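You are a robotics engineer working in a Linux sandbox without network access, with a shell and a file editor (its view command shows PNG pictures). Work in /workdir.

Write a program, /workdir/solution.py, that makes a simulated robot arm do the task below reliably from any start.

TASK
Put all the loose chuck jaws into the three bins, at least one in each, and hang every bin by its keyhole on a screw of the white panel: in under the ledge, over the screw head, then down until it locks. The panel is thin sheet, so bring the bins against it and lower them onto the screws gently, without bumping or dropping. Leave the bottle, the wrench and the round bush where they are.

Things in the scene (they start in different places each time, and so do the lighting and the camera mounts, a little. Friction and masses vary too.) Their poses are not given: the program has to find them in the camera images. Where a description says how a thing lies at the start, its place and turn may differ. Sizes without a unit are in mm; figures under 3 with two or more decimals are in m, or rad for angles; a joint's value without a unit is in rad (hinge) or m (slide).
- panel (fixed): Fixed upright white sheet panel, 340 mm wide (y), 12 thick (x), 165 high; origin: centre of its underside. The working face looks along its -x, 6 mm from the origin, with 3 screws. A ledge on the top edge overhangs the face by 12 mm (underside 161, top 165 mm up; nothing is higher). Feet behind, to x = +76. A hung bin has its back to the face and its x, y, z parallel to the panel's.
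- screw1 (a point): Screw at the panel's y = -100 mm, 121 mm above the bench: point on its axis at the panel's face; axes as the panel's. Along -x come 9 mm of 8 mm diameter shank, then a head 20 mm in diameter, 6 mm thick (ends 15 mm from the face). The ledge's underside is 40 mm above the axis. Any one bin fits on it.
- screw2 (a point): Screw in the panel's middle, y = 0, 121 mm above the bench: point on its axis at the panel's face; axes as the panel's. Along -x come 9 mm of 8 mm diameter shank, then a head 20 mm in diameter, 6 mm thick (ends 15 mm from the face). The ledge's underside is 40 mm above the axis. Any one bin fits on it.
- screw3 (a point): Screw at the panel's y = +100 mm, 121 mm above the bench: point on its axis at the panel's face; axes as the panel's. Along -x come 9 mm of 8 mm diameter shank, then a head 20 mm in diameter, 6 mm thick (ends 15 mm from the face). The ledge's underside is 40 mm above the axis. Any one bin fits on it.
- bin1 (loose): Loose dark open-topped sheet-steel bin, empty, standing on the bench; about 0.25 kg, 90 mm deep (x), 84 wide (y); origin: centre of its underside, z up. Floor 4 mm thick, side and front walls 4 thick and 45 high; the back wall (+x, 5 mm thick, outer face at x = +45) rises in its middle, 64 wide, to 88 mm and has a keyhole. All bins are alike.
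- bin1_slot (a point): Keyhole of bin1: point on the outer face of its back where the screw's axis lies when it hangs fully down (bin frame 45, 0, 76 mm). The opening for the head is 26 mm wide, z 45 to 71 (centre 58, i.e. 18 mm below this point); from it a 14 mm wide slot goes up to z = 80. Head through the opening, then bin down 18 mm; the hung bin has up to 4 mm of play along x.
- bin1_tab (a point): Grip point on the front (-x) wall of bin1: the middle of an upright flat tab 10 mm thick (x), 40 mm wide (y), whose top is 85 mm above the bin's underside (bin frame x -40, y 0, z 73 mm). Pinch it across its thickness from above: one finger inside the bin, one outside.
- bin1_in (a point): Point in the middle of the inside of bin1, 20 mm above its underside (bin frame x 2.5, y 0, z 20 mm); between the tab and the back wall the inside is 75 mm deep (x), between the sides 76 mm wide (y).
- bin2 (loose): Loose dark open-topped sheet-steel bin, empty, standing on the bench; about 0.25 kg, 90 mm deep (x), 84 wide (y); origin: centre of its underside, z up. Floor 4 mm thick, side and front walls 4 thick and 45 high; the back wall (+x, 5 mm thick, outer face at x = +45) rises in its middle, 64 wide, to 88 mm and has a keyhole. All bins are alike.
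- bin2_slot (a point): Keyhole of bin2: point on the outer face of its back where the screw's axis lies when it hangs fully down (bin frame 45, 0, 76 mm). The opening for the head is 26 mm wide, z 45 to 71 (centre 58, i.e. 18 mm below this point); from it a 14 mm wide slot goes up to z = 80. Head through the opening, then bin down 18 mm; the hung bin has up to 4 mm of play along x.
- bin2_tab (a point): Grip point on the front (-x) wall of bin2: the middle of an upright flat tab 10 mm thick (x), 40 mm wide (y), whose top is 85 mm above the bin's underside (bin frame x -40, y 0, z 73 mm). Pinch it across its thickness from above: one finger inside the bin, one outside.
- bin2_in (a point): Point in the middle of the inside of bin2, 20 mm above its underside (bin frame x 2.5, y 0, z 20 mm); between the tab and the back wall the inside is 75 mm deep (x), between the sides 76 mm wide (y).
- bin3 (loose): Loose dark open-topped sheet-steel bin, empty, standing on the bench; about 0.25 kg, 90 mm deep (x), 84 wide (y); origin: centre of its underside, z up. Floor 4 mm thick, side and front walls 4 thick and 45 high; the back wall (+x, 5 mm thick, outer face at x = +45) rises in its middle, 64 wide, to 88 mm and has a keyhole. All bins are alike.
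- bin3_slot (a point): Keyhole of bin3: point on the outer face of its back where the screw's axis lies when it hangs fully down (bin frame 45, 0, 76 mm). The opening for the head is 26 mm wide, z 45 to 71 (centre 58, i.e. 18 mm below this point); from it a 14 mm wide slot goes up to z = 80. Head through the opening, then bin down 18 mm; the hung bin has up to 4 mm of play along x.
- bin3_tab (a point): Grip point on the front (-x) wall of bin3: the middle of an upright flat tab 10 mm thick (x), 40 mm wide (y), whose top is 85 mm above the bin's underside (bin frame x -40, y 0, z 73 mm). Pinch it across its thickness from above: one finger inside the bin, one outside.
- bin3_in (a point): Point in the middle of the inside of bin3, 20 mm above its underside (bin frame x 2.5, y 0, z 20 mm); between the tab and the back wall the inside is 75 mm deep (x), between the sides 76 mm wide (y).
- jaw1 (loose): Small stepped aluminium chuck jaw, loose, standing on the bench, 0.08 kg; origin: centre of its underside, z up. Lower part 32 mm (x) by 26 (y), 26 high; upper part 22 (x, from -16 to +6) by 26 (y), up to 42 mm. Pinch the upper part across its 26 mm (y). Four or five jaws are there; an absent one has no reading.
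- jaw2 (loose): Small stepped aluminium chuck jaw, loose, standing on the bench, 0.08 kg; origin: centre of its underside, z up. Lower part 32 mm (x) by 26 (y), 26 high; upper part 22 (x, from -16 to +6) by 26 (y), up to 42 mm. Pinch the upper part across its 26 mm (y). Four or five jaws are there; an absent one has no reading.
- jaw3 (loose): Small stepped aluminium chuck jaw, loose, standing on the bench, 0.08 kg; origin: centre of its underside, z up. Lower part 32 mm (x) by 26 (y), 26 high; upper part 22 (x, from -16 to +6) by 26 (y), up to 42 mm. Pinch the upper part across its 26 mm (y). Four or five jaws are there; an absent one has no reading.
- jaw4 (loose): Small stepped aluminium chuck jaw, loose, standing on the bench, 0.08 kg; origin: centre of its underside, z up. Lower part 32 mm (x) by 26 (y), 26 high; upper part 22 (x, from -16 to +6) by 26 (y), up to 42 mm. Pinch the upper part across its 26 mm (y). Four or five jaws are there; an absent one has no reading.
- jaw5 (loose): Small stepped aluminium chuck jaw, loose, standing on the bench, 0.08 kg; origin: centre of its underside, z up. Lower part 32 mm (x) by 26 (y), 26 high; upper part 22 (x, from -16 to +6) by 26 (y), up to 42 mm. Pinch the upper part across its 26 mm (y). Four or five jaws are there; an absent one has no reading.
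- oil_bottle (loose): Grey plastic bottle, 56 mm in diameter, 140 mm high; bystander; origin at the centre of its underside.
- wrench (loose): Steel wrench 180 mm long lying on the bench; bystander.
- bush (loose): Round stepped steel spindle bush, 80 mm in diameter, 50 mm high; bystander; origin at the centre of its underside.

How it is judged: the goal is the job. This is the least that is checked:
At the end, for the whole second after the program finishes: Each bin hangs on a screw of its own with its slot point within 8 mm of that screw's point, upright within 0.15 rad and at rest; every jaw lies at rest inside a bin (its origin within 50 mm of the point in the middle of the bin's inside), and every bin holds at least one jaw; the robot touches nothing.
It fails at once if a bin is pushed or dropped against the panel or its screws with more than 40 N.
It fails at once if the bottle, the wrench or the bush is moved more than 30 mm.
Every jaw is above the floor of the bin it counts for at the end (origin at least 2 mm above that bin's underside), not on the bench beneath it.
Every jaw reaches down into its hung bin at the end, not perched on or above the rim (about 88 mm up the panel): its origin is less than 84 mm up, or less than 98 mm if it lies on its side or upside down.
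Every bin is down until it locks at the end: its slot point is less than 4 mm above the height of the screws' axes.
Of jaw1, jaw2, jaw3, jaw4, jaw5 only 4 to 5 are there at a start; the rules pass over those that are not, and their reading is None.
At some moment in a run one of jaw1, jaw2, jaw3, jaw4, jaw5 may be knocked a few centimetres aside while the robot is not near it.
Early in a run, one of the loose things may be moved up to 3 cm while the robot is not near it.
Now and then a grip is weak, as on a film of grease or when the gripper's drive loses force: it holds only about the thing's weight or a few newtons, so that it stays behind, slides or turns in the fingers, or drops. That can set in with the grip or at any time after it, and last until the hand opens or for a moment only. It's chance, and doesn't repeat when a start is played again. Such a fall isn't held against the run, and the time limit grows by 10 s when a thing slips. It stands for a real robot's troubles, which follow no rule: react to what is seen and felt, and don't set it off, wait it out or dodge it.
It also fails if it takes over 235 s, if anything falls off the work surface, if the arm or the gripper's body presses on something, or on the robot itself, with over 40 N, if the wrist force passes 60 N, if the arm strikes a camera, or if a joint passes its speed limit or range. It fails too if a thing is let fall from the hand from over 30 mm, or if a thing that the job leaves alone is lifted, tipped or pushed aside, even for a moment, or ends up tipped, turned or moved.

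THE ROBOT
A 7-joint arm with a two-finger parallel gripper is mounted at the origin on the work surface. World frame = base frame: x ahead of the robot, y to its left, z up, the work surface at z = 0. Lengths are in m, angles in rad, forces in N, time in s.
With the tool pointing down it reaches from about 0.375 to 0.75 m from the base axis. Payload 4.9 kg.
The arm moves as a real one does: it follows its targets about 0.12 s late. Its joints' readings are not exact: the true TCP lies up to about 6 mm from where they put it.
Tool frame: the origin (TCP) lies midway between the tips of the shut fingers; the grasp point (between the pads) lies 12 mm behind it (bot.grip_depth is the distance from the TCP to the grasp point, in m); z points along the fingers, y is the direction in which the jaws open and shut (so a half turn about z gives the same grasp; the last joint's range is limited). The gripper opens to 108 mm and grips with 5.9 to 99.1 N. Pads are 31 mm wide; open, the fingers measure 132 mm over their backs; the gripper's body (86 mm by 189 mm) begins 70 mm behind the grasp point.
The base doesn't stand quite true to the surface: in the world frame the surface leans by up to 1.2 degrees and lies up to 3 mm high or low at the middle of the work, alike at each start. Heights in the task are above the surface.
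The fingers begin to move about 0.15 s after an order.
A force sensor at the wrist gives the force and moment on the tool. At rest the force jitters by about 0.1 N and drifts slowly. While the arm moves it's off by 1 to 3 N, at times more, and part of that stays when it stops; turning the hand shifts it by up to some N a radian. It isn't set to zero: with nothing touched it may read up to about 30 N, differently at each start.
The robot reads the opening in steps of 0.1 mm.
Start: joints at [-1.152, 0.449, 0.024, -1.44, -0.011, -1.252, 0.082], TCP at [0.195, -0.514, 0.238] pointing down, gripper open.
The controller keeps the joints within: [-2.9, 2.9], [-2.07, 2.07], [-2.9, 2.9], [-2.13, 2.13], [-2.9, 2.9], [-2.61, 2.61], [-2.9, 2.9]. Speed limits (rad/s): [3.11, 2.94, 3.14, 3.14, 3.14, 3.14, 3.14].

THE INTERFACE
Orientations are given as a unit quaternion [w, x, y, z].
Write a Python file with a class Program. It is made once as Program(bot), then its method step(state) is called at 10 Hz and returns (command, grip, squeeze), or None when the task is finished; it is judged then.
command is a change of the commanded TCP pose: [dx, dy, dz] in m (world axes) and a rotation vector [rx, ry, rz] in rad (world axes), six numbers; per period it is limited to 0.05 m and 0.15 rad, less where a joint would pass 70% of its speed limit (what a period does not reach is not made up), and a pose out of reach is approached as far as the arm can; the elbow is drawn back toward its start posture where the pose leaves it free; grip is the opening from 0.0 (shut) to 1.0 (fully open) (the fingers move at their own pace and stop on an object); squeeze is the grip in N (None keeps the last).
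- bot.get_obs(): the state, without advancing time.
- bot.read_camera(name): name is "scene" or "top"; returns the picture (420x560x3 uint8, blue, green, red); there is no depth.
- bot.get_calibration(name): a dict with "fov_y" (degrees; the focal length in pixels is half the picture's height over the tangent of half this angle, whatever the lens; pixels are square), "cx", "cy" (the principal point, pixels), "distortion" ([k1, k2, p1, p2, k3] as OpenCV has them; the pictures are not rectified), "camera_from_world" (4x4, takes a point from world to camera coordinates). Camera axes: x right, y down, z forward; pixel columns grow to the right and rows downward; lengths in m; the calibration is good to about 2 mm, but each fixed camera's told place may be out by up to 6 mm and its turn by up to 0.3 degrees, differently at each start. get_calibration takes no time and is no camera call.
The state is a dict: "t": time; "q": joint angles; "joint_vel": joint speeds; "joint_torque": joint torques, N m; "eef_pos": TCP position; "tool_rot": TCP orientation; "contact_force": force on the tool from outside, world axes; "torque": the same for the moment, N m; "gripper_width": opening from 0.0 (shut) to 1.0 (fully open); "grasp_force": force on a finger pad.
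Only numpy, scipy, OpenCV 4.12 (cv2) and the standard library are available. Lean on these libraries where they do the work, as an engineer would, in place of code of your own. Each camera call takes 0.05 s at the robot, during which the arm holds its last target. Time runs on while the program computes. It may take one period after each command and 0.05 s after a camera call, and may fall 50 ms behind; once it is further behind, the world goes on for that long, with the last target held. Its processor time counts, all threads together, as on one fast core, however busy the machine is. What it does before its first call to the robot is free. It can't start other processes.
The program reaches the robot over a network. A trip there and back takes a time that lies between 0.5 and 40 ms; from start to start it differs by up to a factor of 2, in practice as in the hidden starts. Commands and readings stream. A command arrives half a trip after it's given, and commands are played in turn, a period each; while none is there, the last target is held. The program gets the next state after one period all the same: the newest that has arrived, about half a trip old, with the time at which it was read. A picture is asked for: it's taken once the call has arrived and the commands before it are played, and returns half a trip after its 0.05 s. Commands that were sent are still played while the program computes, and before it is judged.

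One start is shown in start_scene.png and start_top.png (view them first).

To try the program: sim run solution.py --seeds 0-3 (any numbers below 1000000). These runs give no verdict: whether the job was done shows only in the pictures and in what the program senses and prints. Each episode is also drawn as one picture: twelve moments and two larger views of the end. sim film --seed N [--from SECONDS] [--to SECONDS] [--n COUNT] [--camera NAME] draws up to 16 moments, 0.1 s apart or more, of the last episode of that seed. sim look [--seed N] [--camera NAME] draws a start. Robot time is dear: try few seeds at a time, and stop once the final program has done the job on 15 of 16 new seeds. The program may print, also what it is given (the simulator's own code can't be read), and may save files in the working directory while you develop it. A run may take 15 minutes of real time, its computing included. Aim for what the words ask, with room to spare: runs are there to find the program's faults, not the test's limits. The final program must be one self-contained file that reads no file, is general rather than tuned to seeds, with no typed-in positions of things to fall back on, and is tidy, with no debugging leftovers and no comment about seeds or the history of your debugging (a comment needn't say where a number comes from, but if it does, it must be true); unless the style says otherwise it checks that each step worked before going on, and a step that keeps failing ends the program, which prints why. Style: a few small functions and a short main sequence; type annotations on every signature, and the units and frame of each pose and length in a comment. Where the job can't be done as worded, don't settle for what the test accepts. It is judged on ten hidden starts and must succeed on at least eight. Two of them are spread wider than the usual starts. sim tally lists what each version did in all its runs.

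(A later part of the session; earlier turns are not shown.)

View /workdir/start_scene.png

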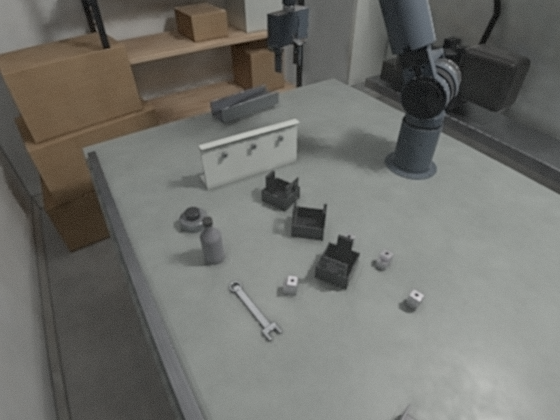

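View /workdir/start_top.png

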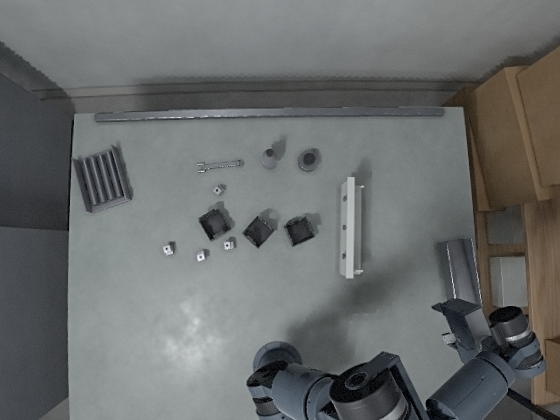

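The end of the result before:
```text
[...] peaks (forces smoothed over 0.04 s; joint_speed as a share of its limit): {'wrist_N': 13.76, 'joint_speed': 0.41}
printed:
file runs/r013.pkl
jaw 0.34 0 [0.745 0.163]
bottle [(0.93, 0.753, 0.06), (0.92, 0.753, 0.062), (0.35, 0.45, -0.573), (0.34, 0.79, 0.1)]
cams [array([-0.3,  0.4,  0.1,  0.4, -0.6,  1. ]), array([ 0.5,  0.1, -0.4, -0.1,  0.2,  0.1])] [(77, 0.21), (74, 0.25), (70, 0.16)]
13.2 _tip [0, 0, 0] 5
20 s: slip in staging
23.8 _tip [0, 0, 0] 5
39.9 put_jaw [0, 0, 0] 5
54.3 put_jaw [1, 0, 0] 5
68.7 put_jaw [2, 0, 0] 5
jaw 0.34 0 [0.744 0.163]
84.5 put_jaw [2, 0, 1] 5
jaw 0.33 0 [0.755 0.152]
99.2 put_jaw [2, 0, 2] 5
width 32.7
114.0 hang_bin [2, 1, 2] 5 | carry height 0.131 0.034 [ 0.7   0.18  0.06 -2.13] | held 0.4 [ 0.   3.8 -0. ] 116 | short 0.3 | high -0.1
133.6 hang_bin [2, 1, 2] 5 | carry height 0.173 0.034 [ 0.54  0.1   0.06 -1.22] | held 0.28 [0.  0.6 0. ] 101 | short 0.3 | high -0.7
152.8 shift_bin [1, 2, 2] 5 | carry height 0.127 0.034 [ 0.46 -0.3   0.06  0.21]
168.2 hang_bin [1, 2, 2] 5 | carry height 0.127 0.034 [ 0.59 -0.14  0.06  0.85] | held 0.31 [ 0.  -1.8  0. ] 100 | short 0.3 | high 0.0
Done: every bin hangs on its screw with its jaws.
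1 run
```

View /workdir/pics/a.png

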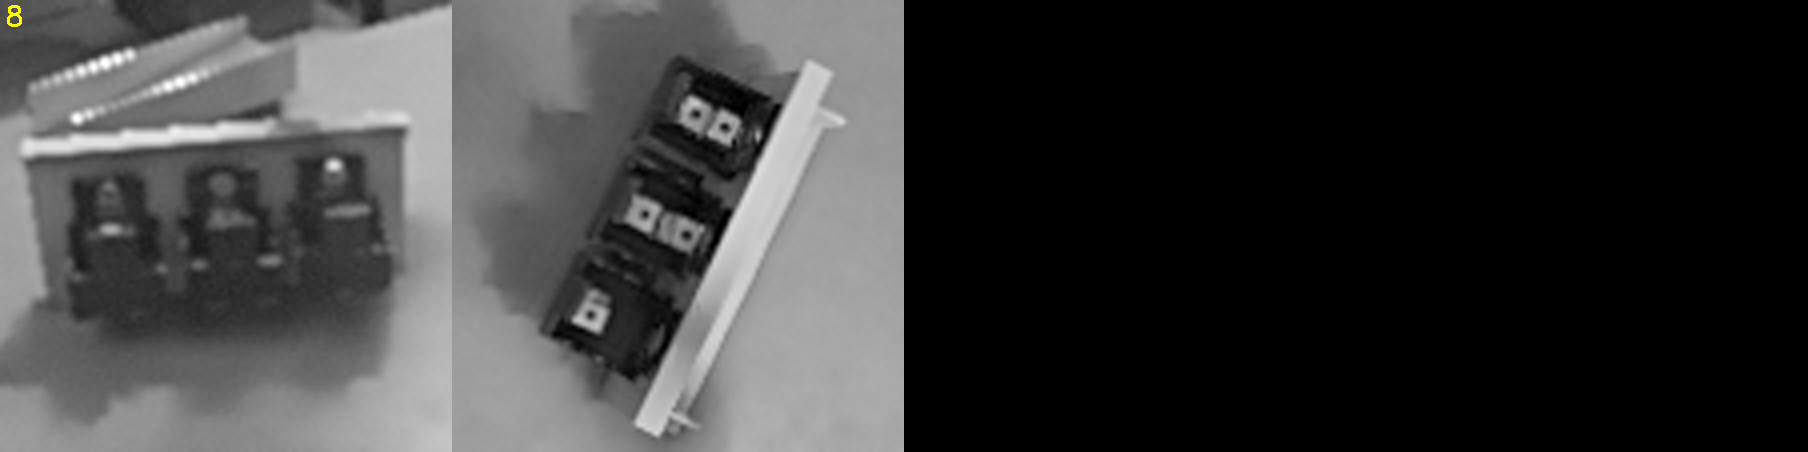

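```bash
cd /workdir; grep -v '#D$' dev.py | sed -n '130,900p' > /tmp/v.txt; head -c 29000 /tmp/v.txt; wc -l dev.py
```

```bash
cd /workdir; grep -v '#D$' dev.py | sed -n '/^# -* the arm/,$p'; grep -v '#D$' dev.py | awk 'length>100{print NR": "length}'
```

```text

def bright_model(solid: Array, step: float, shiny: bool) -> Model:
    """A thing that is seen by its bright upward faces."""
    points, along = edge_samples(solid, step)
    points, along = np.vstack([points, points]), np.vstack([along, -along])
    side = np.cross(along, UP)
    inner, above, outer = (depth_in(solid, points + 1e-4 * (a * side + b * UP)) > 0
                           for a, b in ((1, -1), (1, 1), (-1, -1)))
    model = Model(solid, points, along, side, np.full(len(points), shiny))
    return model.part(inner & ~above & ~outer)


def with_hole(model: Model, centre: Array, radius: float) -> Model:
    """A model with a dark hole (centre and radius in m, own frame) in an upward face."""
    ring = np.array([flat(yaw=a)[:3, 0] for a in np.arange(12) * np.pi / 6])
    return Model(model.solid, np.vstack([model.points, centre + radius * ring]),
                 np.vstack([model.along, np.cross(ring, UP)]), np.vstack([model.brighter, ring]),
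                 np.r_[model.shiny, np.zeros(len(ring), bool)])


# ---------------------------------------------------------------- the cell and its things

# The cell's calibration, measured by touch and with the cameras; it is alike at each start.
BENCH = pose((0, 0, -9.3 * MM), (-0.0149, -0.0125, 0))  # the bench frame in the world frame
# True minus read TCP (m): radial, tangential and up; at the base axis, and per m of radius.
TCP_ERROR = np.array([(3.4, 1.9, 0.6), (0, -6, 3)]) * MM

# The hand frame is the tool frame turned over: origin at the TCP, z up, fingers closing along y.
FLIP = pose(turn=(np.pi, 0, 0))
FULL_OPENING = 108 * MM
BODY = boxes((-30, 30, -95, 95, 82, 210), (-62, -30, -20, 20, 82, 160))
FINGERS = dark_model(boxes((-15, 15, 54, 65, 0.5, 45), (-15, 15, -65, -54, 0.5, 45)),
                     3 * MM)  # fully open, as they look in a picture
ABOVE_FINGERS = np.vstack([BODY, boxes((-16, 16, -68, 68, 45, 82))])

BIN = dark_model(boxes(
    (-45, 45, -42, 42, 0, 4), (-45, 45, -42, -38, 0, 45), (-45, 45, 38, 42, 0, 45),
    (-45, -41, -42, 42, 0, 45), (40, 45, -42, 42, 0, 45), (-45, -35, -20, 20, 4, 85),
    (40, 45, -32, -13, 45, 88), (40, 45, 13, 32, 45, 88), (40, 45, -13, -7, 71, 88),
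    (40, 45, 7, 13, 71, 88), (40, 45, -7, 7, 80, 88)), 5 * MM)
BACK_PLATE = BIN.part((BIN.points[:, 0] > 0) & (BIN.points[:, 2] > 55 * MM))
BIN_BULK = boxes((-45, 45, -42, 42, 0, 46), (-45, -35, -20, 20, 0, 85), (40, 45, -32, 32, 0, 88))
BIN_FRONT, BIN_BACK, BIN_FLOOR = -35 * MM, 40 * MM, 4 * MM  # inner faces, bin frame
SLOT = np.array([45, 0, 76]) * MM  # where the screw's axis lies when locked, bin frame
TAB_GRIP = flat(-40 * MM, 0, 65 * MM, np.pi / 2)  # hand poses in the bin frame
BACK_GRIP = flat(42.5 * MM, 0, 68 * MM, np.pi / 2)

# A jaw in each way it can rest, origin under its middle; it is pinched across y.
JAW = with_hole(bright_model(boxes((-16, 16, -13, 13, 0, 26), (-16, 6, -13, 13, 26, 42)),
                             3.5 * MM, True), np.array([-5, 0, 42]) * MM, 4 * MM)
JAW_HOLE = JAW.part(~JAW.shiny)
FALLEN_JAWS = [bright_model(boxes(*rows), 3.5 * MM, True) for rows in (
    [(-16, 6, -13, 13, 0, 16), (-16, 16, -13, 13, 16, 42)],
    [(-21, 5, -13, 13, 0, 32), (5, 21, -13, 13, 0, 22)],
    [(-21, 5, -13, 13, 0, 32), (5, 21, -13, 13, 10, 32)],
    [(-21, 5, -16, 16, 0, 26), (5, 21, -16, 6, 0, 26)],
    [(-21, 5, -16, 16, 0, 26), (5, 21, -6, 16, 0, 26)])]

LEDGE = bright_model(boxes((-18, 6, -170, 170, 161, 165)), 5 * MM, False)
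PANEL_BULK = boxes((-21, 76, -170, 170, 0, 165))
SCREWS = (-100 * MM, 0, 100 * MM)  # y in the panel frame
HEAD_REACH = 15 * MM  # from the panel's face to the end of a screw
LOCK_DROP = 18 * MM  # from the keyhole's opening down to locked

CAP = dark_model(cylinder(13, 122, 140), 3 * MM)
BOTTLE = dark_model(np.vstack([cylinder(28, 0, 95), cylinder(21, 95, 108), cylinder(13, 108, 140)]),
                    5 * MM)
BOTTLE_BULK = boxes((-28, 28, -28, 28, 0, 115), (-15, 15, -15, 15, 0, 140))


def on_screw(screw: float, out: float = 0, up: float = 0) -> Array:
    """Pose, in the panel frame, of a bin `out` from the face and `up` from locked (m)."""
    return flat(-51 * MM - out, screw, 45 * MM + up)


# ---------------------------------------------------------------- vision

class Camera:
    """A fixed camera and its latest picture."""

    def __init__(self, calibration: dict[str, Any]) -> None:
        focal = 210 / np.tan(np.radians(calibration["fov_y"]) / 2)  # px
        self.matrix = np.array([[focal, 0, calibration["cx"]], [0, focal, calibration["cy"]],
                                [0, 0, 1]])
        self.distortion = np.array(calibration["distortion"], float)
        self.told = np.array(calibration["camera_from_world"]) @ BENCH  # camera from bench
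        self.view, self.error = self.told, np.zeros(6)  # the same as corrected by `align`

    def load(self, pictures: list[Array]) -> None:
        """Average the pictures; keep the brightness and its slope per pixel."""
        grey = np.mean(pictures, axis=(0, 3), dtype=np.float32)
        self.light = grey / 150
        self.slope = np.dstack([cv2.Scharr(self.light, -1, *d, scale=1 / 32)
                                for d in ((1, 0), (0, 1))])

    def project(self, points: Array, view: Array | None = None) -> Array:
        """Pixels of bench points (m)."""
        if not points.size:
            return np.zeros((0, 2))
        view = self.view if view is None else view
        return cv2.projectPoints(apply(view, points).reshape(-1, 3), np.zeros(3), np.zeros(3),
                                 self.matrix, self.distortion)[0].reshape(-1, 2)

    def eye(self, frame: Array) -> Array:
        """The camera's position (m) in the given frame."""
        return inv(self.view @ frame)[:3, 3]


def sample(picture: Array, pixels: Array) -> Array:
    """Values of a picture at a 2-D array of pixel positions."""
    return cv2.remap(picture, pixels.astype(np.float32), None, cv2.INTER_LINEAR,
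                     borderMode=cv2.BORDER_REPLICATE)


@dataclass
class Edges:
    """Edge points of a model (own frame, m), with their pixels and dark-to-bright normals."""
    camera: Camera
    points: Array
    pixels: Array
    normal: Array
    shiny: Array

    def contrast(self, shifts: Array) -> Array:
        """How well the picture shows each edge, -1 to 1, as [shift (px) of them all, edge]."""
        slope = sample(self.camera.slope, self.pixels + shifts[:, None])
        rise, size = np.sum(slope * self.normal, 2), norm(slope, axis=2)
        return rise * np.abs(rise) / ((size + 1e-6) * (size + 0.04))

    def agreement(self, shifts: Array) -> Array:
        """For each shift (px), how well the picture shows the edges: 1 is best, 0 not at all."""
        if not len(self.points):
            return np.zeros(len(shifts))
        contrast = self.contrast(shifts)
        metal = contrast @ self.shiny
        return (contrast @ ~self.shiny + np.maximum(metal, -0.8 * metal)) / len(self.points)


def seen_edges(camera: Camera, model: Model, at: Array, screens: Sequence[Obstacle] = ()) -> Edges:
    """The edges that a camera sees of a model at a pose, but for those in line with `screens`."""
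    eye, points = camera.eye(at), model.points
    across = np.cross(model.along, points - eye)
    across /= norm(across, axis=1, keepdims=True)
    if model.brighter.any():
        across *= np.sign(np.sum(across * model.brighter, 1))[:, None]
        keep = ~blocked(model.solid, eye, points, 0.999)
        if model is LEDGE:  # seen from the front, its thin side cannot be told from its top
            keep &= (model.brighter[:, 0] < 0.5) | (eye[0] > -0.6 * eye[2])
    else:
        left, right = (blocked(model.solid, eye, points + s * 1e-4 * across) for s in (1, -1))
        across *= np.where(left, -1, 1)[:, None]
        keep = left != right
        keep[keep] = ~blocked(model.solid, eye, (points + 4 * MM * across)[keep])
    for (solid, frame), shift in product(screens, (-4 * MM, 4 * MM)):
        there = apply(inv(frame) @ at, points + shift * across)
        keep &= ~blocked(solid, camera.eye(frame), there)
    ends = np.vstack([points, points + MM * across, points + MM * model.along])[np.tile(keep, 3)]
    pixels, beside, ahead = np.split(camera.project(apply(at, ends)), 3)
    normal = (ahead - pixels)[:, ::-1] * (1, -1)
    normal *= np.sign(np.sum(normal * (beside - pixels), 1))[:, None]
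    normal /= norm(normal, axis=1, keepdims=True) + 1e-12
    return Edges(camera, points[keep], pixels, normal, model.shiny[keep])


def score(cameras: Sequence[Camera], model: Model, at: Array,
          screens: Sequence[Obstacle] = ()) -> float:
    """How well the pictures show a model at a pose: 1 is best, 0 not at all."""
    return float(np.mean([seen_edges(c, model, at, screens).agreement(np.zeros((1, 2)))
                          for c in cameras]))


def search(cameras: Sequence[Camera], model: Model, guesses: Sequence[Array], radius: float,
           step: float, screens: Sequence[Obstacle] = ()) -> tuple[float, Array]:
    """Best score and pose among the guesses, each slid over the bench by up to `radius` (m)."""
    ticks = np.arange(-radius, radius + step / 2, step)
    slides = np.array(list(product(ticks, ticks, [0])))
    middle = apply(guesses[0], model.points.mean(0))
    shifts = [c.project(middle + slides) - c.project(middle) for c in cameras]
    scores = np.array([np.mean([seen_edges(c, model, guess, screens).agreement(shift)
                                for c, shift in zip(cameras, shifts)], 0) for guess in guesses])
    which, slide = np.unravel_index(scores.argmax(), scores.shape)
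    return float(scores.max()), pose(slides[slide]) @ guesses[which]


@dataclass
class Match:
    """Edge points of a model (own frame, m) and the pixels where a camera shows them."""
    camera: Camera
    points: Array
    pixels: Array
    normal: Array
    weight: Array

    def misfit(self, at: Array, view: Array | None = None) -> Array:
        """Weighted distances (px) from the edges found to those of the model at a pose."""
        error = self.camera.project(apply(at, self.points), view) - self.pixels
        return self.weight * np.sum(error * self.normal, 1)


def match(camera: Camera, model: Model, at: Array, reach: float,
          screens: Sequence[Obstacle] = (), slack: int = 0) -> Match:
    """Find each edge of a model within `reach` (px), after sliding all by up to `slack` (px)."""
    edges = seen_edges(camera, model, at, screens)
    points, normal = edges.points, edges.normal
    if not len(points):
        return Match(camera, points, edges.pixels, normal, np.zeros(0))
    shifts = np.array(list(product(range(-slack, slack + 1), repeat=2)))
    shift = shifts[edges.agreement(shifts).argmax()]
    if edges.contrast(shift[None])[0] @ edges.shiny < 0:
        normal[edges.shiny] *= -1
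    pixels = edges.pixels + shift
    ticks = np.arange(-reach - 0.5, reach + 0.6, 0.5)
    across = pixels + ticks[:, None, None] * normal
    light = sample(camera.light, across) + 0.01
    # The lens blurs linear light, so an edge lies where that, not the grey value, is steepest.
    profile = np.sum(sample(camera.slope, across) * normal, 2) * (light / light.max(0)) ** 1.2
    peak = profile[1:-1].argmax(0) + 1
    before, top, after = (profile[peak + k, range(len(peak))] for k in (-1, 0, 1))
    good = (top > 0.012) & (top > before) & (top > after)
    offset = ticks[peak] + 0.25 * (after - before) / np.maximum(2 * top - before - after, 1e-6)
    return Match(camera, points[good], (pixels + offset[:, None] * normal)[good], normal[good],
                 np.minimum(top[good] / 0.04, 1))


ON_BENCH = (1, 1, 0, 0, 0, 10)  # how far a fit may move a pose: x, y, z (m), turns (rad)


def refine(cameras: Sequence[Camera], model: Model, at: Array, play: ArrayLike = ON_BENCH,
           screens: Sequence[Obstacle] = (), reaches: Sequence[float] = (2, 1)) -> Array:
    """Fit a pose to the pictures; `play` is its expected error along and about its own axes."""
    free, change = np.flatnonzero(play), np.zeros(6)

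    def moved(values: Array) -> Array:
        change[free] = values * np.take(play, free)
        return at @ pose(change[:3], change[3:])

    values = np.zeros(len(free))
    for reach in reaches:
        matches = [match(c, model, moved(values), reach, screens) for c in cameras]
        values = least_squares(
            lambda v: np.concatenate([soften(m.misfit(moved(v))) for m in matches] + [v]),
            values, x_scale="jac", max_nfev=8).x
    return moved(values)


def soften(error: Array, scale: float = 0.5) -> Array:
    """Pixel errors as residuals in which those beyond `scale` (px) count little (Cauchy loss)."""
    return np.sign(error) * np.sqrt(np.log1p((error / scale) ** 2)) * scale / 0.4


GRID = 2.5 * MM  # cell size of plan views
PLAN = np.stack(np.meshgrid(np.arange(0.15, 0.9, GRID), np.arange(-0.6, 0.62, GRID),
                            indexing="ij"), 2)  # x, y (m) of their cells


def plan_view(camera: Camera, height: float) -> Array:
    """The brightness, redrawn on the PLAN grid for things at a height (m)."""
    coarse = cv2.resize(PLAN, None, fx=1 / 4, fy=1 / 4)
    pixels = camera.project(np.insert(coarse, 2, height, 2)).reshape(coarse.shape)
    return sample(camera.light, cv2.resize(pixels, PLAN.shape[1::-1]))


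def blur(picture: Array, size: float) -> Array:
    """A plan view smoothed over `size` (m)."""
    return cv2.GaussianBlur(picture, (0, 0), size / GRID)


def spots(picture: Array, size: float) -> Array:
    """How much brighter than its surroundings a plan view is, for spots of a `size` (m)."""
    return blur(picture, size) - blur(picture, 2.5 * size)


def pits(view: Array, radius: float) -> Array:
    """How much darker a plan view is than all of a ring of a radius (m) around each cell."""
    ring = cv2.circle(np.zeros((9, 9), np.uint8), (4, 4), round(radius / GRID), 1)
    return cv2.erode(view, ring) - view


def peaks(view: Array, apart: float, count: int) -> Array:
    """The x, y (m) of a plan view's highest peaks that lie `apart` (m) or more."""
    found = view == cv2.dilate(view, np.ones((2 * round(apart / GRID) + 1,) * 2))
    return PLAN[found][np.argsort(-view[found])[:count]]


def value_at(view: Array, xy: Array) -> float:
    """A plan view's value at xy (m)."""
    return float(view[tuple(np.round((xy - PLAN[0, 0]) / GRID).astype(int))])


def turns(xy: Array, count: int, z: float = 0) -> list[Array]:
    """Upright poses at xy, z (m), evenly turned."""
    return [flat(*xy, z, yaw) for yaw in np.arange(count) * 2 * np.pi / count]


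def align(cameras: Sequence[Camera], fingers: Sequence[tuple[Match, Array]],
          things: Sequence[tuple[Model, Array]] = (), slack: int = 0) -> list[Array]:
    """Correct the cameras' poses to agree with the arm and each other; returns the things' poses.

    `fingers` holds sightings of the hand with its known pose; `things` stand on the bench.
    """
    matches = [[match(c, model, at, 1.5, slack=slack) for c in cameras] for model, at in things]

    def unpack(x: Array) -> tuple[list[Array], list[Array]]:
        views = [pose(3.5 * MM * v[:3], 0.003 * v[3:]) @ c.told
                 for c, v in zip(cameras, x[:12].reshape(2, 6))]
        return views, [at @ flat(MM * v[0], MM * v[1], 0, 0.01 * v[2])
                       for (_, at), v in zip(things, x[12:].reshape(-1, 3))]

    def residuals(x: Array, scale: float) -> Array:
        views, poses = unpack(x)
        errors = [m.misfit(at, views[0]) for m, at in fingers]
        errors += [m.misfit(at, v) for ms, at in zip(matches, poses) for m, v in zip(ms, views)]
        return np.r_[0.3 * soften(np.concatenate(errors), scale), x[:12], 0.01 * x[12:]]

    x = np.r_[cameras[0].error, cameras[1].error, np.zeros(3 * len(things))]
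    for scale in (10, 0.5):
        x = least_squares(residuals, x, args=(scale,), method="lm", ftol=1e-3).x
    views, poses = unpack(x)
    for camera, view, error in zip(cameras, views, x[:12].reshape(2, 6)):
        camera.view, camera.error = view, error
    return poses


# ---------------------------------------------------------------- finding things

class Failure(Exception):
    """The job cannot be finished."""


class Setback(Exception):
    """A step did not work; it is worth a new look and another try."""


@dataclass(eq=False)
class Bin:
    at: Array  # pose
    screw: float | None = None  # the screw it hangs on
    locked: bool = False
    quality: float = 1.0  # score of its last sighting
    jaws: int = 0  # how many it holds
    room: bool = True  # whether there is room to stand one more


@dataclass(eq=False)
class Jaw:
    model: Model
    at: Array  # pose

    @property
    def size(self) -> Array:
        """Length, width and height (m) as it rests."""
        return np.ptp(self.model.solid, axis=(0, 1))

    def in_hand(self, grip: Array) -> Array:
        """Its size (m) along and between the pads, with the hand at `grip` (jaw frame)."""
        return np.abs(self.size @ grip[:3, :3])[:2]


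@dataclass
class Scene:
    panel: Array  # pose
    bottle: Array | None = None  # pose
    bins: list[Bin] = field(default_factory=list)
    jaws: list[Jaw] = field(default_factory=list)  # those on the bench
    jaw_count: int = 4
    let_go_at: list[Array] = field(default_factory=list)  # x, y (m) where a bin was last carried
    pictures: "Camera | None" = None  # the scene camera as of the last survey
    jaw_dropped: bool = False
    doubted: list[Array] = field(default_factory=list)  # poses of things that seemed to have moved
    complete: list[Array] | None = None  # plan views from the last time that every jaw was accounted for

    def jaws_known(self) -> int:
        """How many jaws are accounted for, on the bench and in the bins."""
        return len(self.jaws) + sum(b.jaws for b in self.bins)

    def in_front(self, xy: Array) -> bool:
        """Whether xy (m) lies before the panel's face and about within the arm's reach."""
        return norm(xy) < 0.8 and apply(inv(self.panel), (*xy, 0))[0] < -15 * MM

    def obstacles(self, without: object = None) -> list[Obstacle]:
        """Everything that the hand and its load must keep clear of."""
        return ([(PANEL_BULK, self.panel)]
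                + [(BOTTLE_BULK, at) for at in [self.bottle] if at is not None]
                + [(BIN_BULK, b.at) for b in self.bins if b is not without]
                + [(j.model.solid, j.at) for j in self.jaws if j is not without])


def gap(points: Array, obstacles: Sequence[Obstacle]) -> float:
    """Least distance (m) from bench points to the obstacles."""
    return min((-depth_in(solid, apply(inv(at), points)).max() for solid, at in obstacles),
               default=np.inf)


def is_free(xy: Array, radius: float, obstacles: Sequence[Obstacle]) -> bool:
    """Whether there is no obstacle on or above the bench within a radius (m) of xy (m)."""
    return gap(np.array([[*xy, 20 * MM], [*xy, 60 * MM]]), obstacles) > radius


def find_panel(cameras: Sequence[Camera]) -> Array:
    """The panel's pose, from the bright strip of its ledge; its face is toward the scene camera."""
    side, top = cameras
    ridge = spots(plan_view(top, 165 * MM), 7 * MM).clip(-0.05, 0.1)
    yaws, lines = np.arange(60) * np.pi / 60, []
    for yaw in yaws:
        end = np.round(34 * np.array([np.cos(yaw), -np.sin(yaw)])).astype(int)
        line = cv2.line(np.zeros((69, 69), np.float32), 34 - end, 34 + end, 1, 2)
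        lines.append(cv2.filter2D(ridge[::2, ::2].copy(), -1, line / line.sum(),
                                  borderType=cv2.BORDER_CONSTANT))
    fits = []
    for xy in peaks(cv2.resize(np.max(lines, 0), ridge.shape[::-1]), 60 * MM, 5):
        row, column = np.round((xy - PLAN[0, 0]) / GRID / 2 - 0.25).astype(int)
        at = flat(*xy, 0, yaws[np.argmax([line[row, column] for line in lines])])
        at = at @ flat(yaw=np.pi * (side.eye(at)[0] > 0)) @ flat(6 * MM)
        guesses = [at @ flat(yaw=a) for a in np.arange(-3, 4) * 0.015]
        from_top, at = search([top], LEDGE, guesses, 30 * MM, 2 * MM)
        fits.append((min(from_top, search([side], LEDGE, [at], 30 * MM, 2 * MM)[0]), at))
    quality, at = max(fits, key=lambda fit: fit[0])
    if quality < 0.3:
        raise Failure("the panel is not to be seen")
    return at


def find_hung_bins(side: Camera, panel: Array) -> list[Bin]:
    """The bins on the screws, from their dark back plates against the panel."""
    found = []
    for screw in SCREWS:
        hung = panel @ on_screw(screw, MM)
        at = max((lifted(hung, up * MM) for up in range(0, 13, 3)),
                 key=lambda guess: score([side], BACK_PLATE, guess))
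        at = refine([side], BACK_PLATE, at, (0, 3 * MM, 5 * MM, 0.1, 0, 0), (), (2, 1))
        high = apply(inv(hung) @ at, SLOT)[2] - SLOT[2]
        if score([side], BACK_PLATE, at) > 0.4 and high > -6 * MM:
            found.append(Bin(at, screw, locked=high < 5.5 * MM and abs(at[2, 1]) < 0.15))
    return found


def faces_right_way(side: Camera, at: Array, turned: Array, screens: Sequence[Obstacle]) -> bool:
    """Whether the picture is darker where a bin would be at one pose only than at the other."""
    ticks = np.arange(-130, 130, 2) * MM
    points = apply(at, np.stack(np.meshgrid(ticks, ticks, 50 * MM), 3).reshape(-1, 3))
    first, second, *others = [blocked(solid, side.eye(frame), apply(inv(frame), points))
                              for solid, frame in [(BIN.solid, at), (BIN.solid, turned), *screens]]
    differs = (first != second) & ~np.any(others, 0)
    if len(set(first[differs])) < 2:
        return True
    light = sample(side.light, side.project(points[differs])[None])[0]
    return light[first[differs]].mean() < light[second[differs]].mean()


def fit_bin(cameras: Sequence[Camera], xy: Array, screens: Sequence[Obstacle]) -> Bin:
    """The best fit of a bin standing near xy (m). It is nearly square, so all sides are tried."""
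    at = search(cameras, BIN, turns(xy, 24), 24 * MM, 3 * MM, screens)[1]
    fits = [refine(cameras, BIN, at @ turn, ON_BENCH, screens) for turn in turns((0, 0), 4)]
    best = np.argmax([score([cameras[0], *cameras], BIN, fit, screens) for fit in fits])
    at, turned = fits[best], fits[best - 2]
    at = at if faces_right_way(cameras[0], at, turned, screens) else turned
    return Bin(at, quality=score(cameras, BIN, at, screens))


def find_bins(cameras: Sequence[Camera], scene: Scene) -> None:
    """Find the bins: on the screws, then where they stood, then anywhere on the bench."""
    found = find_hung_bins(cameras[0], scene.panel)
    screens = [(BIN_BULK, b.at) for b in found]
    for old in [b for b in scene.bins if b.screw is None]:
        at = refine(cameras, BIN, old.at, ON_BENCH, screens)
        quality = score(cameras, BIN, at, screens)
        if quality > max(0.4, 0.85 * old.quality):
            found.append(Bin(at, quality=quality))
    if len(found) < 3:
        dark = np.minimum(*[-spots(plan_view(c, 30 * MM), 20 * MM) for c in cameras])
        places = [xy for xy in [*scene.let_go_at, *peaks(dark, 25 * MM, 10)]
                  if scene.in_front(xy) and all(norm(xy - b.at[:2, 3]) > 60 * MM for b in found)]
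        fits = [fit_bin(cameras, xy, screens) for xy in places[:5 - len(found)]]
        for fit in sorted(fits, key=lambda b: -b.quality):
            if fit.quality > 0.33 and all(norm((fit.at - b.at)[:2, 3]) > 70 * MM for b in found):
                found.append(fit)
    if len(found) < 3:
        raise Setback("fewer than three bins are seen upright")
    found = found[:3]
    if scene.bins:
        moves = [[np.sqrt(norm((new.at - old.at)[:3, 3])) for new in found] for old in scene.bins]
        for old, index in zip(scene.bins, linear_sum_assignment(moves)[1]):
            found[index].jaws, found[index].room = old.jaws, old.room
    scene.bins = found


def find_bottle(cameras: Sequence[Camera], scene: Scene) -> Array:
    """The bottle's pose, from its outline and its dark cap."""
    if scene.bottle is None:
        places = peaks(-spots(plan_view(cameras[1], 125 * MM), 9 * MM), 20 * MM, 50)
        places = [xy for xy in places if is_free(xy, 20 * MM, scene.obstacles())]
    else:
        places = scene.bottle[:2, 3] + 25 * MM * np.array(list(product((-1, 0, 1), repeat=2)))
    fits = [search(cameras, model, [flat(*xy)], 15 * MM, 2.5 * MM)[1]
            for xy, model in product(places, (BOTTLE, CAP))]
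    others = [o for o in scene.obstacles() if o[0] is not BOTTLE_BULK]
    return max(fits, key=lambda at: is_free(at[:2, 3], 25 * MM, others)
               + score(cameras, BOTTLE, at) + score(cameras, CAP, at))


def jaw_evidence(cameras: Sequence[Camera], scene: Scene, jaw: Jaw) -> float:
    """How well the cameras that have a free view of a jaw show it, and its hole if that is up."""
    top = lifted(jaw.at, jaw.size[2] - 5 * MM)
    hidden = any(blocked(solid, cameras[0].eye(at), (inv(at) @ top)[None, :3, 3], 1)[0]
                 for solid, at in scene.obstacles())
    parts = (JAW, JAW_HOLE) if jaw.model is JAW else (jaw.model,)
    return float(np.mean([score([*cameras[hidden:], cameras[1]], part, jaw.at) for part in parts]))


def open_places(scene: Scene, places: Sequence[Array]) -> list[Array]:
    """Those of some places (x, y in m) at which a jaw could be that is not yet known."""
    return [xy for xy in places if scene.in_front(xy) and is_free(xy, 8 * MM, scene.obstacles())]


def add_jaws(cameras: Sequence[Camera], scene: Scene, models: Sequence[Model],
             places: Sequence[Array], total: int, least: float) -> None:
    """Add jaws near the places (x, y in m) with at `least` so much evidence, up to a `total`."""
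    fits = []
    for xy, model in product(open_places(scene, places), models if scene.jaws_known() < total else []):
        at = search(cameras, model, turns(xy, 24), 9 * MM, 1.5 * MM)[1]
        jaw = Jaw(model, refine(cameras, model, at, reaches=(1,)))
        fits.append((jaw_evidence(cameras, scene, jaw), jaw))
    for evidence, jaw in sorted(fits, key=lambda fit: -fit[0]):
        if evidence > least and scene.jaws_known() < total and open_places(scene, [jaw.at[:2, 3]]):
            scene.jaws.append(jaw)


def find_lost_jaws(cameras: Sequence[Camera], scene: Scene, views: Sequence[Array],
                   last_seen: Sequence[Array]) -> None:
    """Look for fallen jaws where jaws were last seen (x, y in m) or the plan views have changed."""
    side, top = (spots(now - before, 7 * MM) for now, before in zip(views, scene.complete))
    places = [xy for change in (top, np.abs(top), side)
              for xy in open_places(scene, peaks(change, 15 * MM, 12))[:2]
              if value_at(change, xy) > 0.03]
    add_jaws(cameras, scene, [JAW, *FALLEN_JAWS], [*last_seen, *places], scene.jaw_count, 0.33)
    for target in scene.bins:
        inside = norm(PLAN - target.at[:2, 3], axis=2) < 42 * MM
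        if scene.jaw_dropped and scene.jaws_known() < scene.jaw_count and top[inside].max() > 0.12:
            target.jaws, target.room = target.jaws + 1, False
    if scene.jaws_known() < scene.jaw_count:
        raise Setback("a jaw is not to be seen")


def survey(cameras: Sequence[Camera], scene: Scene) -> None:
    """Bring the scene up to date with the latest pictures."""
    find_bins(cameras, scene)
    earlier, scene.jaws, scene.pictures = scene.jaws, [], copy(cameras[0])
    views = [plan_view(c, 38 * MM) for c in cameras]
    hints = [(pits(views[1], 7.5 * MM), 10), (spots(views[1], 7 * MM), 7),
             (pits(views[0], 7.5 * MM), 6)]
    places = [xy for hint, count in hints
              for xy in open_places(scene, peaks(hint, 12 * MM, 50))[:count]]
    add_jaws(cameras, scene, [JAW], places, 5, 0.45)
    if scene.jaws_known() < scene.jaw_count:
        if scene.complete is None:
            add_jaws(cameras, scene, [JAW], places, scene.jaw_count, 0.32)
        else:
            find_lost_jaws(cameras, scene, views, [j.at[:2, 3] for j in earlier])
    scene.bottle = find_bottle(cameras, scene)
    if scene.jaws_known() >= scene.jaw_count:
        scene.jaw_count, scene.complete, scene.jaw_dropped = scene.jaws_known(), views, False


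# ---------------------------------------------------------------- planning

REACH = (0.345, 0.76)  # of the TCP from the base axis (m)
WRIST_RANGE = (-2.7, 2.85)  # of the hand's yaw about the radial direction (rad)
LOWEST_CARRY = 62 * MM  # a load's underside stays above the bush and the wrench
SLOT_LENGTH = 35 * MM  # two jaws up to this long fit in a bin, one behind the other
STANDOFF = 27 * MM  # from the panel's face, where a bin is lined up with its screw


@dataclass
class Grasp:
    hand: Array  # pose at which the fingers shut
    opening: float  # on the way down (m)
    grip: Array  # the hand's pose in the frame of the thing, once that is held


def underside(solid: Array) -> Array:
    """Points (m) spread over the bottom faces of a1250 dev.py
```

```text
# ---------------------------------------------------------------- the arm

class Arm:
    """Moves of the hand, written as generators of robot commands."""

    def __init__(self, bot: Any) -> None:
        self.bot, self.state = bot, bot.get_obs()
        self.cameras = [Camera(bot.get_calibration(name)) for name in ("scene", "top")]
        self.target = self.at  # commanded hand pose
        self.opening, self.squeeze = FULL_OPENING, 20.0  # commanded (m, N)

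    @property
    def at(self) -> Array:
        """The measured hand pose."""
        turn = Rotation.from_quat(np.roll(self.state["tool_rot"], -1)).as_rotvec()
        read = pose(self.state["eef_pos"], turn)
        return inv(BENCH) @ tcp_error(read) @ read @ FLIP

    @property
    def width(self) -> float:
        """The measured opening (m)."""
        return self.state["gripper_width"] * FULL_OPENING

    def photograph(self, cameras: int = 2) -> None:
        """Take new pictures with the scene camera, or with both."""
        for camera, name in zip(self.cameras[:cameras], ("scene", "top")):
            camera.load([self.bot.read_camera(name) for _ in range(2)])

    def send(self, goal: Array) -> Steps:
        """Command a hand pose for one period."""
        old, new = (inv(tcp_error(at)) @ BENCH @ at for at in (self.target, goal))
        self.target = goal
        turn = Rotation.from_matrix(new[:3, :3] @ old[:3, :3].T).as_rotvec()
        yield np.r_[(new - old)[:3, 3], turn], self.opening / FULL_OPENING, self.squeeze

    def wait(self, seconds: float) -> Steps:
        """Hold the commanded pose."""
        for _ in range(round(10 * seconds)):
            yield from self.send(self.target)

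    def line(self, goal: Array, speed: float = 0.3) -> Steps:
        """Move straight to a hand pose, at up to `speed` (m/s)."""
        start, change = self.target, inv(self.target) @ goal
        turn = Rotation.from_matrix(change[:3, :3]).as_rotvec()
        for part in ramp(max(norm(change[:3, 3]) / speed, norm(turn) / 0.8)):
            yield from self.send(start @ pose(part * change[:3, 3], part * turn))

    def swing(self, goal: Array, height: float, speed: float = 0.45) -> Steps:
        """Rise to a height (m) and swing round the base until over a hand pose."""
        yield from self.line(lifted(self.target, max(0, height - self.target[2, 3])))
        start, end = polar(self.target), polar(goal)
        end[2] = max(height, end[2])
        radial, around, down, turn = np.abs(end - start)
        length = norm([radial, around * max(start[0], end[0]), down])
        spin = max(turn, abs((end - start)[[1, 3]].sum()))
        for part in ramp(max(length / speed, spin / 1.4)):
            yield from self.send(from_polar(*(start + part * (end - start))))

    def arrive(self, goal: Array, speed: float = 0.25) -> Steps:
        """Move straight to a hand pose, settle, and check that the hand is there."""
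        for _ in range(3):
            yield from self.line(goal, speed)
            yield from self.wait(0.3)
            error = inv(self.at) @ goal
            if norm(error[:3, 3]) < 3 * MM and norm(error[:3, :3] - np.eye(3)) < 0.03:
                return
            yield from self.wait(0.3)
            self.target = self.at
        raise Setback("the hand did not reach its goal")

    def feel(self, move: Array, speed: float, force: float = 3.0) -> Steps:
        """Creep along `move` (m) until `force` (N) opposes; returns the hand pose then, or None."""
        start, rest = self.target, self.state["contact_force"]
        against = -BENCH[:3, :3] @ move / norm(move)
        count = int(np.ceil(norm(move) / speed * 10))
        for part in np.minimum(np.arange(1, count + 3) / count, 1):
            yield from self.send(pose(part * move) @ start)
            if (self.state["contact_force"] - rest) @ against > force:
                touch = self.at
                ahead = (self.target - touch)[:3, 3] @ against
                yield from self.send(pose(-ahead * against) @ self.target)
                return touch
        return None

    def fingers(self, opening: float, squeeze: float = 20.0) -> Steps:
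        """Open or shut to an opening (m) with a force (N), and wait until the fingers stop."""
        self.opening, self.squeeze = opening, squeeze
        yield from self.wait(0.3)
        for _ in range(15):
            before = self.width
            yield from self.wait(0.1)
            if abs(self.width - before) < 0.3 * MM:
                break

    def check_hold(self, width: float, play: float, what: str) -> None:
        """Make sure that the fingers hold something of a width (m), give or take `play` (m)."""
        if abs(self.width - width) > play:
            raise Setback(f"the {what} is not in the fingers (opening {self.width / MM:.1f} mm)")


def tcp_error(hand: Array) -> Array:
    """The shift (a pose, world frame) from the TCP as read to the true TCP, near a hand pose."""
    radius, azimuth, _, _ = polar(hand)
    return pose(apply(flat(yaw=azimuth), TCP_ERROR[0] + radius * TCP_ERROR[1]))


def ramp(seconds: float) -> Array:
    """Progress 0..1 per period of a move that would take `seconds` at its top speed."""
    rates = np.convolve(np.ones(int(np.ceil(10 * seconds - 1e-3)) or 1), (1, 2, 2, 1))
    return np.cumsum(rates) / rates.sum() if seconds > 1e-3 else np.zeros(0)


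# ---------------------------------------------------------------- the job

OVER_ALL = 195 * MM  # TCP height at which the empty hand clears everything
PARKS = [from_polar(0.43, 1.35, OVER_ALL, 0), from_polar(0.5, -1.25, OVER_ALL + 0.02, 0)]
SHOW_FINGERS = [flat(0.45, -0.15, OVER_ALL, 0.5), flat(0.62, -0.03, OVER_ALL, 0.6),
                flat(0.46, 0.28, OVER_ALL, 0.2)]  # hand poses at which the scene camera sees both


def get_ready(arm: Arm) -> Steps:
    """Show the fingers to the scene camera, align both cameras with the arm; returns the scene."""
    cameras, fingers = arm.cameras, []
    for hand in SHOW_FINGERS:
        yield from arm.swing(hand, OVER_ALL)
        yield from arm.arrive(hand)
        arm.photograph(1)
        fingers.append((match(cameras[0], FINGERS, arm.at, 1.5, [(ABOVE_FINGERS, arm.at)], 8),
                        arm.at))
    if sum(len(m.points) > 30 for m, _ in fingers) < 2:
        raise Failure("the scene camera does not show the fingers")
    align(cameras, fingers)
    yield from park(arm, 0)
    scene = Scene(*align(cameras, fingers, [(LEDGE, find_panel(cameras))], slack=8))
    find_bins(cameras, scene)
    scene.panel = align(cameras, fingers, [(LEDGE, scene.panel)]
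                        + [(BIN, b.at) for b in scene.bins], slack=2)[0]
    survey(cameras, scene)
    scene.panel = align(cameras, fingers, [(LEDGE, scene.panel)] + [(BIN, b.at) for b in scene.bins]
                        + [(j.model, j.at) for j in scene.jaws])[0]
    scene.bins = [fit_bin(cameras, b.at[:2, 3], scene.obstacles(b)[1:4]) for b in scene.bins]
    return scene


def park(arm: Arm, side: int) -> Steps:
    """Take the empty hand out of the cameras' way, to the left (0) or right (1); photograph."""
    yield from arm.swing(PARKS[side] @ flat(yaw=0.4 * polar(arm.target)[3]), OVER_ALL, 0.48)
    yield from arm.wait(0.1)
    arm.photograph()


def check_unmoved(arm: Arm, scene: Scene, model: Model, at: Array, what: str) -> None:
    """Make sure that a thing under the hand is still at its pose, unless a survey confirmed it."""
    if any(norm((at - earlier)[:3, 3]) < 3 * MM for earlier in scene.doubted):
        return
    arm.photograph(1)
    hand = [(np.vstack([BODY, boxes((-22, 22, -45, 45, -25, 82))]), arm.at)]
    before, now = (score([camera], model, at, hand) for camera in (scene.pictures, arm.cameras[0]))
    if now < 0.5 * before - 0.04:
        scene.doubted.append(at)
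        raise Setback(f"the {what} seems to have moved")


def take(arm: Arm, scene: Scene, model: Model, at: Array, grasp: Grasp, squeeze: float,
         what: str) -> Steps:
    """Come down on a thing that is at a pose, and shut the fingers with `squeeze` (N)."""
    arm.opening, above = grasp.opening, lifted(grasp.hand, 85 * MM)
    height = safe_height(arm.target, above, hand_points(arm.opening), scene.obstacles(), 25 * MM)
    yield from arm.swing(above, height)
    yield from arm.arrive(above)
    check_unmoved(arm, scene, model, at, what)
    yield from arm.arrive(grasp.hand, 0.2)
    yield from arm.fingers(0, squeeze)


def carry(arm: Arm, goal: Array, height: float, speed: float, what: str) -> Steps:
    """Swing a load over a hand pose at a height (m), checking that it stays in the fingers."""
    width = arm.width
    for command in arm.swing(goal, height, speed):
        yield command
        arm.check_hold(width, 5 * MM, what)


def lower_into(arm: Arm, scene: Scene, jaw: Jaw, target: Bin, grasp: Grasp, middle: Array) -> Steps:
    """Carry a held jaw to a bin's floor: the first against the front, the second the back."""
    width, half = arm.width, max(jaw.in_hand(grasp.grip)[0], 31 * MM) / 2 + 1.5 * MM
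    x = BIN_BACK - half if target.jaws else BIN_FRONT + half
    entry, slot = (pose(along * target.at[:3, 0] + 52 * MM * UP) @ middle
                   for along in (x - np.sign(x) * 9 * MM, x))
    points = load_points(jaw.model.solid, grasp.grip)
    height = safe_height(grasp.hand, entry, points, scene.obstacles(jaw), 28 * MM)
    yield from carry(arm, entry, height, 0.4, "jaw")
    yield from arm.wait(0.1)
    check_unmoved(arm, scene, BIN, target.at, "bin")
    yield from arm.line(entry, 0.15)
    yield from arm.arrive(slot, 0.05)
    arm.check_hold(width, 5 * MM, "jaw")
    touch = yield from arm.feel(-(52 * MM - BIN_FLOOR - 1.5 * MM) * UP, 0.02, 4)
    arm.check_hold(width, 5 * MM, "jaw")
    if touch is not None and (touch - middle)[2, 3] > 26 * MM:
        target.room = False
        raise Setback("the jaw does not go down into the bin")


def put_jaw(arm: Arm, scene: Scene, jaw: Jaw, target: Bin, grasp: Grasp, middle: Array) -> Steps:
    """Move a jaw into a bin, or bring it back if the bin cannot take it."""
    yield from take(arm, scene, jaw.model, jaw.at, grasp, 15, "jaw")
    arm.check_hold(32 * MM, 14 * MM, "jaw")
    try:
        yield from lower_into(arm, scene, jaw, target, grasp, middle)
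    except Setback:
        yield from arm.wait(0.3)
        scene.jaw_dropped = arm.width < 15 * MM
        if not scene.jaw_dropped:
            yield from arm.swing(grasp.hand, OVER_ALL + 30 * MM)
            yield from arm.arrive(lifted(grasp.hand, 25 * MM))
        raise
    yield from arm.fingers(arm.width + 6 * MM)
    target.room = not target.jaws and jaw.in_hand(grasp.grip)[0] < SLOT_LENGTH
    target.jaws += 1
    scene.jaws.remove(jaw)


def take_bin(arm: Arm, scene: Scene, target: Bin, grasp: Grasp) -> Steps:
    """Pinch a bin. The thickness in the fingers tells its tab from its back wall."""
    yield from take(arm, scene, BIN, target.at, grasp, 60, "bin")
    arm.check_hold(7.5 * MM, 4 * MM, "bin")
    if (arm.width > 7.5 * MM) != (grasp.grip[0, 3] < 0):
        target.at, target.room = target.at @ flat(yaw=np.pi), not target.jaws
        raise Setback("the bin stands the other way round")


def move_bin(arm: Arm, scene: Scene, target: Bin, grasp: Grasp, goal: Array) -> Steps:
    """Pinch a bin that stands on the bench and bring it to the pose `goal`."""
    yield from take_bin(arm, scene, target, grasp)
    height = safe_height(grasp.hand, goal @ grasp.grip, load_points(BIN_BULK, grasp.grip),
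                         scene.obstacles(target), 20 * MM)
    yield from carry(arm, goal @ grasp.grip, height, 0.25, "bin")
    yield from arm.line(goal @ grasp.grip, 0.12)


def shift_bin(arm: Arm, scene: Scene, target: Bin, grasp: Grasp, goal: Array) -> Steps:
    """Stand a bin somewhere else on the bench, at the pose `goal`."""
    yield from move_bin(arm, scene, target, grasp, lifted(goal, 22 * MM))
    yield from arm.wait(0.4)
    if (yield from arm.feel(-26 * MM * UP, 0.009)) is None:
        raise Setback("the bin does not come to rest on the bench")
    scene.let_go_at = [goal[:2, 3]]
    yield from arm.fingers(30 * MM)


def measure_grip(arm: Arm, grip: Array) -> Array:
    """The hand's true pose on the bin that it holds (bin frame), from the scene camera."""
    arm.photograph(1)
    side, hand = arm.cameras[:1], arm.at
    screens = [(np.vstack([BODY, boxes((-16, 16, -18, 18, 0, 82))]), hand)]
    slides = [flat(0, y * MM, z * MM) for y, z in product(range(-9, 10, 3), (0, -6, -10, -14, -18))]
    slide = max(slides, key=lambda s: score(side, BIN, hand @ inv(grip) @ s, screens)
                - 5 * norm(s[:3, 3]))
    # Unless the bin has slid down, its height is better known from the grasp than from a picture.
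    play = (0, 10 * MM, 10 * MM if slide[2, 3] < 0 else 0, 0, 0, 0)
    at = refine(side, BIN, hand @ inv(grip) @ slide, play, screens, (1.5, 1))
    if score(side, BIN, at, screens) < 0.15:
        raise Setback("the bin does not sit straight in the fingers")
    return inv(at) @ hand


def enter_keyhole(arm: Arm, lined_up: Array, grip: Array) -> Steps:
    """Feel the keyhole over the screw's head; `lined_up` is the bin's pose at the standoff."""
    inward = lined_up[:3, 0]
    for y, z in np.array([(0, 0), (0, 0), (3, 0), (-3, 0), (0, 3), (0, -3)]) * MM:
        yield from arm.wait(0.2)
        held = measure_grip(arm, grip)
        yield from arm.arrive(lined_up @ flat(6 * MM, y, z) @ held, 0.04)
        touch = yield from arm.feel(STANDOFF * inward, 0.007)
        arm.check_hold(10 * MM, 2 * MM, "bin")
        if touch is None:
            raise Setback("the bin does not meet the panel")
        short = STANDOFF - (touch @ inv(held) - lined_up)[:3, 3] @ inward
        if short < HEAD_REACH / 2:
            yield from arm.line(pose(-2 * MM * inward) @ arm.target)
            return held
        yield from arm.arrive(lined_up @ held, 0.04)
    raise Setback("the keyhole keeps missing the screw")


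def hang_bin(arm: Arm, scene: Scene, target: Bin, grasp: Grasp, screw: float, out: float) -> Steps:
    """Carry a bin to a screw, feel its keyhole over the head, and lower it until it locks."""
    lined_up = scene.panel @ on_screw(screw, STANDOFF, LOCK_DROP)
    if target.screw is None:
        yield from move_bin(arm, scene, target, grasp, lined_up @ flat(STANDOFF - out))
        yield from arm.arrive(lined_up @ grasp.grip, 0.1)
        arm.check_hold(10 * MM, 2 * MM, "bin")
        grip = yield from enter_keyhole(arm, lined_up, grasp.grip)
    else:
        yield from take_bin(arm, scene, target, grasp)
        grip = grasp.grip
    for sidestep in (3 * MM, -6 * MM, 0):
        yield from arm.wait(0.3)
        touch = yield from arm.feel(-(LOCK_DROP + 6 * MM) * UP, 0.007)
        if touch is None:
            raise Setback("the bin does not come to rest on the screw")
        high = (touch @ inv(grip) - lined_up)[2, 3] + LOCK_DROP
        if high < 4.5 * MM:
            return (yield from arm.fingers(28 * MM))
        yield from arm.line(pose(sidestep * lined_up[:3, 1] + 2 * MM * UP) @ arm.target, 0.005)
    raise Setback("the bin does not go down until it locks")


def next_step(arm: Arm, scene: Scene) -> Steps | None:
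    """The next thing to do: fill while there are jaws on the bench, then hang; None when done."""
    targets = [b for b in scene.bins if not b.locked]
    if scene.jaws:
        empty = [b for b in targets if not b.jaws]
        half_full = [b for b in targets if b.jaws and b.room]
        jaws = [j for j in scene.jaws if j.model is JAW] or scene.jaws
        spare = len(scene.jaws) > len(empty)
        targets = half_full if half_full and spare else empty or [b for b in targets if b.jaws < 2]
        plans = [(plan, jaw, b) for jaw in jaws for b in targets
                 if (plan := plan_fill(scene, jaw, b))]
        if plans:
            plan, jaw, target = min(plans, key=lambda p: p[0][0])
            return put_jaw(arm, scene, jaw, target, *plan[1:])
        if not any(jaw_grasps(scene, jaw) for jaw in jaws):
            targets = sorted(scene.bins, key=lambda b: norm((b.at - jaws[0].at)[:2, 3]))
    elif scene.jaws_known() < scene.jaw_count or not all(b.jaws for b in scene.bins):
        raise Setback("not every jaw is accounted for")
    elif not targets:
        return None
    elif plans := [(plan, b) for b in targets if (plan := plan_hang(scene, b))]:
        plan, target = min(plans, key=lambda p: p[0][0])
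        return hang_bin(arm, scene, target, *plan[1:])
    for target in targets:
        if target.screw is None and (plan := plan_shift(scene, arm.cameras[1], target)):
            return shift_bin(arm, scene, target, *plan)
    raise Setback("there is no room to go on")


def let_go(arm: Arm) -> Steps:
    """After a setback, lower whatever is in the fingers until it rests, and open them."""
    yield from arm.wait(0.3)
    if arm.opening == 0 and arm.width > 3 * MM:
        yield from arm.feel(-(arm.target[2, 3] - 5 * MM) * UP, 0.009)
    yield from arm.fingers(max(arm.opening, arm.width + 12 * MM))


def job(arm: Arm) -> Steps:
    """Look, do one step, and look again, until the job is seen to be done."""
    scene = yield from get_ready(arm)
    stalls, best = 0, 0
    while stalls < 6:
        try:
            survey(arm.cameras, scene)
            step = next_step(arm, scene)
            if step is None:
                return
            yield from step
        except Setback as setback:
            print(f"{arm.state['t']:.0f} s: {setback}")
            scene.let_go_at = [arm.at[:2, 3] + 40 * MM * scene.panel[:2, 0]]
            yield from let_go(arm)
        progress = sum(b.jaws + b.locked for b in scene.bins)
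        stalls, best = 0 if progress > best else stalls + 1, max(best, progress)
        yield from park(arm, int(not scene.jaws and polar(arm.target)[1] < 0))
    raise Failure("six tries in a row have brought no progress")


class Program:
    def __init__(self, bot: Any) -> None:
        self.arm = Arm(bot)
        self.steps = job(self.arm)

    def step(self, state: dict[str, Any]) -> tuple[Array, float, float] | None:
        """The command for this period, or None when the job is done or given up."""
        self.arm.state = state
        try:
            return next(self.steps)
        except StopIteration:
            print("Done: every bin hangs on its screw with its jaws.")
        except (Failure, Setback) as reason:
            print(f"Stopped: {reason}")
        return None
499: 105
648: 103
719: 103
```

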